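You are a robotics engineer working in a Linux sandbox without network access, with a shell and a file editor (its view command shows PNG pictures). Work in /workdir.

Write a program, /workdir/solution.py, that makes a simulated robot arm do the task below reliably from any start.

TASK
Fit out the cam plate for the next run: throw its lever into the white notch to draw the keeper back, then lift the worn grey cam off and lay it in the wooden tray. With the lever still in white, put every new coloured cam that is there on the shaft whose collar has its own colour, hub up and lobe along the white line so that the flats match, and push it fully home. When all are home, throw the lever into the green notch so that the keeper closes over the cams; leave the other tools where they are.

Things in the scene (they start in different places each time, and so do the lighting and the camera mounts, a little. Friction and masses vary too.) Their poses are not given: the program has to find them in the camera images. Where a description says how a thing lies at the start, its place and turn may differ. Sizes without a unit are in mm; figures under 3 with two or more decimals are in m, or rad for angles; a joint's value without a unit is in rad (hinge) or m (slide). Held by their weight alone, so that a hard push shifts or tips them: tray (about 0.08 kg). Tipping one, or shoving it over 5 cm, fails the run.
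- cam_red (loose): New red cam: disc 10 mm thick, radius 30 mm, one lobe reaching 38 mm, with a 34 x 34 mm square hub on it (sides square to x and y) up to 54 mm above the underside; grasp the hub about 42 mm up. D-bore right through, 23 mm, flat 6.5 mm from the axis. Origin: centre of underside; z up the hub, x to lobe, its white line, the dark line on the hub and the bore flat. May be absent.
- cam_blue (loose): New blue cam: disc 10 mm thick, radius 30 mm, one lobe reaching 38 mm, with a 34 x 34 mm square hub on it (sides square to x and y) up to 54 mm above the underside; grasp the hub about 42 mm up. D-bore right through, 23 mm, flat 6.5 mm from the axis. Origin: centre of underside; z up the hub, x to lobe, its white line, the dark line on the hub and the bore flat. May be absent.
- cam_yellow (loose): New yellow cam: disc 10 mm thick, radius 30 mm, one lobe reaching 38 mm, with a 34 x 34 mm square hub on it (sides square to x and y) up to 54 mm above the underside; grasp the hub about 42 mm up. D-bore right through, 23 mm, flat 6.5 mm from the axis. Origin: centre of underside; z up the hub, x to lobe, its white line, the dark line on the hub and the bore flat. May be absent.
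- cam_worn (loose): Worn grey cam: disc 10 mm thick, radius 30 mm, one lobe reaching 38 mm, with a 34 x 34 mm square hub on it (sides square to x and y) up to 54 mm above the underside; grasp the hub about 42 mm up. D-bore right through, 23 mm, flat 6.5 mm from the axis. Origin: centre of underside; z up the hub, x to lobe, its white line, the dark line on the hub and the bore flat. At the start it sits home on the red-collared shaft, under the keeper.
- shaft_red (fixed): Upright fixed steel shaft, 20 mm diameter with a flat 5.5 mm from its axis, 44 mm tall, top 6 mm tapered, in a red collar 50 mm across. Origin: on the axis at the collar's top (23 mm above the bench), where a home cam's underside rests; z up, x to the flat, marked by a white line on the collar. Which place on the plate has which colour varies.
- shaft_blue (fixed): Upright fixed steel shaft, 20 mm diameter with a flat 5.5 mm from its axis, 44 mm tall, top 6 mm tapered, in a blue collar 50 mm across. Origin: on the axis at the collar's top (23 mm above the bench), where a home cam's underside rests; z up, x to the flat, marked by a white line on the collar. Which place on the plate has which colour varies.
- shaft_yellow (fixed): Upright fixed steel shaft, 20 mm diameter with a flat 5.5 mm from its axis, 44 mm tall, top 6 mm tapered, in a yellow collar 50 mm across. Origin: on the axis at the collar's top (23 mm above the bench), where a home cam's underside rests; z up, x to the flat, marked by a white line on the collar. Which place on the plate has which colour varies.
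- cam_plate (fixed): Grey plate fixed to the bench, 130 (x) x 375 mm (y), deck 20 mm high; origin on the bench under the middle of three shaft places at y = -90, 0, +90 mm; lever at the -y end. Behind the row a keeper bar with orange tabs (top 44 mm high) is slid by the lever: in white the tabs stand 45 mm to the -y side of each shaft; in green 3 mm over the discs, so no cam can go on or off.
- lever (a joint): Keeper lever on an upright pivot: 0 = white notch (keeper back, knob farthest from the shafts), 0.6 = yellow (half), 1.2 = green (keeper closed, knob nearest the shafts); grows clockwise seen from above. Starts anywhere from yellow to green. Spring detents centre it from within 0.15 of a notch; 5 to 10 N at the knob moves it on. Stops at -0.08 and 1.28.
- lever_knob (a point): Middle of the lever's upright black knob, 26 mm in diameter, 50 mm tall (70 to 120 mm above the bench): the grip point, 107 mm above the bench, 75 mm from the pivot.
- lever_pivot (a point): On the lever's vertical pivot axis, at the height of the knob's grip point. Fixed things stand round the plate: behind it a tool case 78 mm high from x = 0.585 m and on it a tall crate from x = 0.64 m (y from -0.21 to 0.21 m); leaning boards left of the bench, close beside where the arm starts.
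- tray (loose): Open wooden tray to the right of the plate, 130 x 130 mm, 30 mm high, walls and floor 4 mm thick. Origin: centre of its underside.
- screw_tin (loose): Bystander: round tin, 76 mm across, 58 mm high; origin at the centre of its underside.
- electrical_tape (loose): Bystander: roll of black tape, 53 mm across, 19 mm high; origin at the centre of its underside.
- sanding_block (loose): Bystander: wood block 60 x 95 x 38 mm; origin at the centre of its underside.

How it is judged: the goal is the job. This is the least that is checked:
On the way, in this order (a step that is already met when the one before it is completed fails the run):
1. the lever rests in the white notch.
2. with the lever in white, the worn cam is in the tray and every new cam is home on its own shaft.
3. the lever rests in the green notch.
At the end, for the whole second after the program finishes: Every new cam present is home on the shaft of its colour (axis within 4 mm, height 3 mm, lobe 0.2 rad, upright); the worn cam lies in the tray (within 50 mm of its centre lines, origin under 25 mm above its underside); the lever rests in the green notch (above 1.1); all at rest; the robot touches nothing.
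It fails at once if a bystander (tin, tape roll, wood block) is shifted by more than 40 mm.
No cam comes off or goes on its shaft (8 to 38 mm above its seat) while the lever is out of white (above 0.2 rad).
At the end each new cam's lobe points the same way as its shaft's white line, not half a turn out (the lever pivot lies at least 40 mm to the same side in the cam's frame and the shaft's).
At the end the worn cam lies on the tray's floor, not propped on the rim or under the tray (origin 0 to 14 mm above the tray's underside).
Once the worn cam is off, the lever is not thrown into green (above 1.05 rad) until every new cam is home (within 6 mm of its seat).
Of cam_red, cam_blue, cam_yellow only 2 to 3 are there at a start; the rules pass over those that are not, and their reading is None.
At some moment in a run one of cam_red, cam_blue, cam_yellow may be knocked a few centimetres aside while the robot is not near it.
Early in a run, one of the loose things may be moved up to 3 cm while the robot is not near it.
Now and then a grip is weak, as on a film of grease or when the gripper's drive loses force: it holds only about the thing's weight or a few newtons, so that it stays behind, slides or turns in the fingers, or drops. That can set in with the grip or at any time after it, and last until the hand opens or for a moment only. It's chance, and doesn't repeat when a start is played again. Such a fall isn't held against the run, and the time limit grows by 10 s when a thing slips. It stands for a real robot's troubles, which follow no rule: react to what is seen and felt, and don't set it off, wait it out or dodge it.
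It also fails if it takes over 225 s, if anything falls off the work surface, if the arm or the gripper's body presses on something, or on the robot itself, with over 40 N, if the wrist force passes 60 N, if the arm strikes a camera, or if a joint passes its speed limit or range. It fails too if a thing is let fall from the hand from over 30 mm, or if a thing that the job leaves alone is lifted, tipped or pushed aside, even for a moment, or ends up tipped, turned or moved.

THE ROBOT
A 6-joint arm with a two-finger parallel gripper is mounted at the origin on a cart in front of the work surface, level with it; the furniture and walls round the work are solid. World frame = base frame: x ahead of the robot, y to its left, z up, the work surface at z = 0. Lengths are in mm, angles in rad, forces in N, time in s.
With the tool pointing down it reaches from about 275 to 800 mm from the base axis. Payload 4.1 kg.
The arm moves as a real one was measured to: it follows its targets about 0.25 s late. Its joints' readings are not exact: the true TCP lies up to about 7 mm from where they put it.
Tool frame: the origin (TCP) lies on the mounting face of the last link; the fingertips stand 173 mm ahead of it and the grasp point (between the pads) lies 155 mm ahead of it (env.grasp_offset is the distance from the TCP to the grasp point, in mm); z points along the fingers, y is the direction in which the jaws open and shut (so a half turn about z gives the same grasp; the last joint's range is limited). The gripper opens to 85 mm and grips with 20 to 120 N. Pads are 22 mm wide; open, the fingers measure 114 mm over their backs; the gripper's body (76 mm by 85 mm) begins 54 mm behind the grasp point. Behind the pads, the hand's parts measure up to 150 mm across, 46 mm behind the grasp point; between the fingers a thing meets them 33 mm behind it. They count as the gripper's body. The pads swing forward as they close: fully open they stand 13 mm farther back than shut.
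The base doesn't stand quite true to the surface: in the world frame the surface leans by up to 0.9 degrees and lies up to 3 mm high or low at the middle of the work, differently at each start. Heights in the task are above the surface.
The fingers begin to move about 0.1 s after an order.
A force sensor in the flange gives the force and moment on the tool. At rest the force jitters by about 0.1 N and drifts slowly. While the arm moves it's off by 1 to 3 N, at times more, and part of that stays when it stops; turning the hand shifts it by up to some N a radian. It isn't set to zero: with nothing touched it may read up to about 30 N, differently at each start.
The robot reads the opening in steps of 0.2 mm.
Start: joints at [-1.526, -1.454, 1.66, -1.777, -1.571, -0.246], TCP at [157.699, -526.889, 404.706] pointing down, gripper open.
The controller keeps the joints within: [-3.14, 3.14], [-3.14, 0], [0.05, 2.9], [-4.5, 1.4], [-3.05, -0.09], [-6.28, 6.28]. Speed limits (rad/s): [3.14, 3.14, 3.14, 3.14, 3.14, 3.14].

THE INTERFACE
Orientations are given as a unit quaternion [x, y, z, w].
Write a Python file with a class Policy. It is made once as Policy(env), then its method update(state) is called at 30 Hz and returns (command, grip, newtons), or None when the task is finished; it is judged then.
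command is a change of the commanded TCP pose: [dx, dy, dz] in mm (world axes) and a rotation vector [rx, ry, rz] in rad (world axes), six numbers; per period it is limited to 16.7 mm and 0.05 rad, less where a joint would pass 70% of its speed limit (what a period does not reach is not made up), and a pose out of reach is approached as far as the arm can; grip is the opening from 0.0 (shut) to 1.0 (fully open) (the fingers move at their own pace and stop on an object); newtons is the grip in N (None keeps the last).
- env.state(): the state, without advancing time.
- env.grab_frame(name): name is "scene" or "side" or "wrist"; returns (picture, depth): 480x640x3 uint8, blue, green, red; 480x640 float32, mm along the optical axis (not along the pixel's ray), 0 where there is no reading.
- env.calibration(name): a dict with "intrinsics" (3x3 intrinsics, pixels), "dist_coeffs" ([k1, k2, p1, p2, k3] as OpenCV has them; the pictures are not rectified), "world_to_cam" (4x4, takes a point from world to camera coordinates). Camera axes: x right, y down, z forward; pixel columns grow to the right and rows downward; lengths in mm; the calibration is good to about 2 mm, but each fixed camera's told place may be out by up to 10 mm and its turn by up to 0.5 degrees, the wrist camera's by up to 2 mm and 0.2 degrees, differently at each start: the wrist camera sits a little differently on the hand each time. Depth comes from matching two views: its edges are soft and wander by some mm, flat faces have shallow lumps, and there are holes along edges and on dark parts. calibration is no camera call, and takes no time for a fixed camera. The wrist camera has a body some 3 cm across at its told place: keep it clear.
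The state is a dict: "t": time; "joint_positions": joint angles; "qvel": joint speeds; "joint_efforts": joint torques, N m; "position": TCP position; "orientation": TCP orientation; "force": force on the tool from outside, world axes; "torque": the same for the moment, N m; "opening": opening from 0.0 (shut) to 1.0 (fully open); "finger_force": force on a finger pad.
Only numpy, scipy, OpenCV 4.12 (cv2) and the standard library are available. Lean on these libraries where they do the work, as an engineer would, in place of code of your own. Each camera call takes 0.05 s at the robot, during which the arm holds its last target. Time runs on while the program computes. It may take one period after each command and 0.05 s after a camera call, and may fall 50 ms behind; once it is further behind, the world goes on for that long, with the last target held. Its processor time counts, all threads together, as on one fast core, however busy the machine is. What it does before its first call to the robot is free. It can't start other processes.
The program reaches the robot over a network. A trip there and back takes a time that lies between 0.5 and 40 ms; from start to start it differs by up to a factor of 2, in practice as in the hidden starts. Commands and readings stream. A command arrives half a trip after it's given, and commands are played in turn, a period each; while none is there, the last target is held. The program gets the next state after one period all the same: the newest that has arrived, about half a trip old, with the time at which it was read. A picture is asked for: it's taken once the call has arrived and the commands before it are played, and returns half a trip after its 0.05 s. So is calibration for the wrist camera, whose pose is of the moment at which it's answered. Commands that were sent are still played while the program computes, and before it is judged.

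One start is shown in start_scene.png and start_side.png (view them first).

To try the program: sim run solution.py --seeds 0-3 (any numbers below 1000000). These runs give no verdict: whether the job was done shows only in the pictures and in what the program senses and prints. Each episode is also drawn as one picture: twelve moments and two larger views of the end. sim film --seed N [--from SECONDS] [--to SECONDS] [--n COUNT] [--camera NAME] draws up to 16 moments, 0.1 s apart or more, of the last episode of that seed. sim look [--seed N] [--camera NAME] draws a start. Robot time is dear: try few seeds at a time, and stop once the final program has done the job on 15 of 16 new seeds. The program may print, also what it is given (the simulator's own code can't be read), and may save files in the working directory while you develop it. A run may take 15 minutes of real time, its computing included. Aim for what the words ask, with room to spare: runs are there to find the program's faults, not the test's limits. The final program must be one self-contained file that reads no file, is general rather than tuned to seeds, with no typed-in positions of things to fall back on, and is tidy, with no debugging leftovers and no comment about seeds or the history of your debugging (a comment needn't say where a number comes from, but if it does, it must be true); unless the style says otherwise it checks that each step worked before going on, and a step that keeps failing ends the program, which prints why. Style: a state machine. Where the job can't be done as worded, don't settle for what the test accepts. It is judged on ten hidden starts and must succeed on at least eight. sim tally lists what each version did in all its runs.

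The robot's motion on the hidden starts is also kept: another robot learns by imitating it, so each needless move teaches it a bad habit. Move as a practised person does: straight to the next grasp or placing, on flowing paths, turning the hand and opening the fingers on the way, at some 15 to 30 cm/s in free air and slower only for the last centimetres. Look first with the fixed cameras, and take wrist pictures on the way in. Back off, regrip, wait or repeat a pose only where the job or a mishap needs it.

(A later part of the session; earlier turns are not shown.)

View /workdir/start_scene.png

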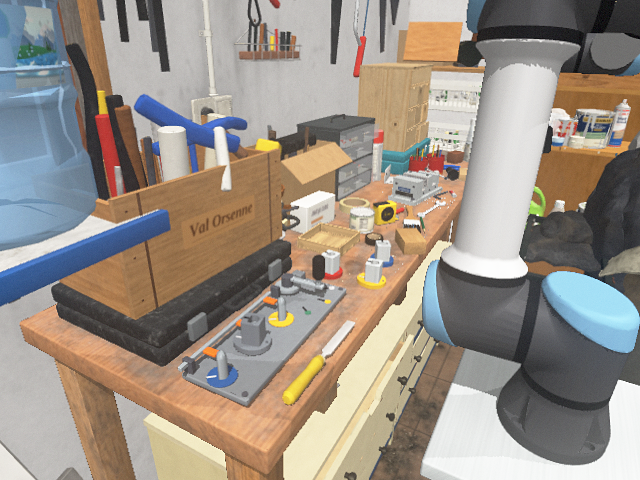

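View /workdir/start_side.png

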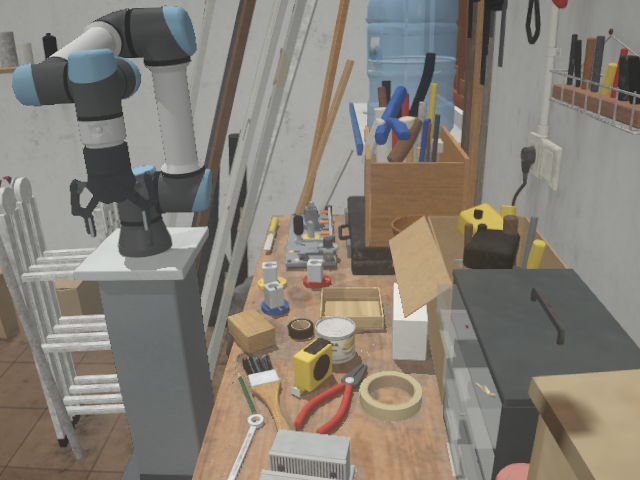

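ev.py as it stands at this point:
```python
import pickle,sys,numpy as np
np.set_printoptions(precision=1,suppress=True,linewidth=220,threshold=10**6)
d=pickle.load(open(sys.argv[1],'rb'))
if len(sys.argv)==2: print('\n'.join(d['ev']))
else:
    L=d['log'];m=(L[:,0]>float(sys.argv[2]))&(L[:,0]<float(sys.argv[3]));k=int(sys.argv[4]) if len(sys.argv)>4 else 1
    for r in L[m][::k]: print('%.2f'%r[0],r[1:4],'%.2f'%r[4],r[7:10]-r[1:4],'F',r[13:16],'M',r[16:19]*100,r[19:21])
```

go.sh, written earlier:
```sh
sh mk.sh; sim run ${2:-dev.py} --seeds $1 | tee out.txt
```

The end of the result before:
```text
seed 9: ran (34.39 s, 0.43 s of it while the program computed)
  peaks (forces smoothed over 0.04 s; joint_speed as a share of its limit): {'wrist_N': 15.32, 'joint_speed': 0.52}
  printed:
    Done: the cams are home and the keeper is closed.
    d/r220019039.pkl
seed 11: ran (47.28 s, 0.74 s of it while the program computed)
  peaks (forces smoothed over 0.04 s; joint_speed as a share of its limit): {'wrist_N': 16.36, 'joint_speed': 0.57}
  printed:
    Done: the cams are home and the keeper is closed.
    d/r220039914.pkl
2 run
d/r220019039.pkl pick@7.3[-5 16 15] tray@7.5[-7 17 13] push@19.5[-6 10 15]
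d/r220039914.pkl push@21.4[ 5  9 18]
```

```bash
cd /workdir; sh go.sh 20-23 drop.py;  for f in $(grep -o 'd/r.*pkl' out.txt); do echo $f; python3 ev.py $f | grep -E '>> (find|pick f|stand)|fallen|fgrasp|stand '; done
```

```text
seed 20: ran (31.04 s, 8.41 s of it while the program computed)
  peaks (forces smoothed over 0.04 s; joint_speed as a share of its limit): {'wrist_N': 7.75, 'joint_speed': 0.45}
  printed:
    10.9 s: worn cam slipped out of the fingers
    Stopped in 'find cam': worn cam not found
    d/r220132151.pkl
seed 21: stopped at 46.48 s: the program stopped with an error, or used up its computing time (46.48 s, 0.47 s of it while the program computed)
  peaks (forces smoothed over 0.04 s; joint_speed as a share of its limit): {'wrist_N': 19.25, 'joint_speed': 0.46}
  printed:
    Traceback (most recent call last):
      File "/workdir/drop.py", line 1373, in update
        _pk.dump(dict(log=np.array(s._log),fr=s._fr,ev=s._ev,mount=s.mount,cal={k:s.env.calibration(k) for k in ('wrist','scene','side')}),open(n,'wb'))
        ~~~~~~~~^^^^^^^^^^^^^^^^^^^^^^^^^^^^^^^^^^^^^^^^^^^^^^^^^^^^^^^^^^^^^^^^^^^^^^^^^^^^^^^^^^^^^^^^^^^^^^^^^^^^^^^^^^^^^^^^^^^^^^^^^^^^^^^^^^^^^^^^
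    OSError: [Errno 27] File too large
    8.9 s: worn cam slipped out of the fingers
    19.8 s: blue cam slipped out of the fingers
    32.9 s: yellow cam slipped out of the fingers
    Done: the cams are home and the keeper is closed.
    d/r220172496.pkl
seed 22: stopped at 68.18 s: the program stopped with an error, or used up its computing time (68.18 s, 10.33 s of it while the program computed)
  peaks (forces smoothed over 0.04 s; joint_speed as a share of its limit): {'wrist_N': 16.91, 'joint_speed': 0.44}
  printed:
    Traceback (most recent call last):
      File "/workdir/drop.py", line 1373, in update
        _pk.dump(dict(log=np.array(s._log),fr=s._fr,ev=s._ev,mount=s.mount,cal={k:s.env.calibration(k) for k in ('wrist','scene','side')}),open(n,'wb'))
        ~~~~~~~~^^^^^^^^^^^^^^^^^^^^^^^^^^^^^^^^^^^^^^^^^^^^^^^^^^^^^^^^^^^^^^^^^^^^^^^^^^^^^^^^^^^^^^^^^^^^^^^^^^^^^^^^^^^^^^^^^^^^^^^^^^^^^^^^^^^^^^^^
    OSError: [Errno 27] File too large
    11.0 s: worn cam slipped out of the fingers
    22.0 s: worn cam not seen in its place
    28.5 s: yellow cam sits askew in the fingers
    28.5 s: yellow cam slipped out of the fingers
    40.4 s: red cam slipped out of the fingers
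    43.9 s: red cam lost from sight
    48.0 s: red cam lost from sight
    54.6 s: red cam lost from sight
    61.2 s: red cam lost from sight
    Stopped in 'pick fallen': red cam lost from sight, 5 times
    d/r220229460.pkl
seed 23: ran (31.17 s, 8.79 s of it while the program computed)
  peaks (forces smoothed over 0.04 s; joint_speed as a share of its limit): {'wrist_N': 9.97, 'joint_speed': 0.47}
  printed:
    11.3 s: worn cam slipped out of the fingers
    Stopped in 'find cam': worn cam not found
    d/r220134361.pkl
seed 20 drawn, picture: /workdir/pics/film_28_20.png
seed 21 drawn, picture: /workdir/pics/film_28_21.png
seed 22 drawn, picture: /workdir/pics/film_28_22.png
seed 23 drawn, picture: /workdir/pics/film_28_23.png
4 run
d/r220132151.pkl
10.92 >> find cam worn
13.17   fallen False [ 545. -194.  105.] [-0.    0.02  1.  ]
16.23   fallen False [ 545. -194.  105.] [-0.    0.02  1.  ]
19.86   fallen False [ 545. -194.  105.] [-0.    0.02  1.  ]
24.18   fallen False [ 545. -194.  105.] [-0.    0.02  1.  ]
28.05   fallen False [ 545. -194.  105.] [-0.    0.02  1.  ]
d/r220172496.pkl
d/r220229460.pkl
d/r220134361.pkl
11.26 >> find cam worn
12.89   fallen False [ 503. -234.  145.] [-0.01  0.02  1.  ]
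15.88   fallen False [ 503. -234.  145.] [-0.01  0.02  1.  ]
19.42   fallen False [ 503. -234.  145.] [-0.01  0.02  1.  ]
23.66   fallen False [ 503. -234.  145.] [-0.01  0.02  1.  ]
28.17   fallen False [ 503. -234.  145.] [-0.01  0.02  1.  ]
Traceback (most recent call last):
  File "/workdir/ev.py", line 3, in <module>
    d=pickle.load(open(sys.argv[1],'rb'))
_pickle.UnpicklingError: pickle data was truncated
Traceback (most recent call last):
  File "/workdir/ev.py", line 3, in <module>
    d=pickle.load(open(sys.argv[1],'rb'))
_pickle.UnpicklingError: pickle data was truncated
```

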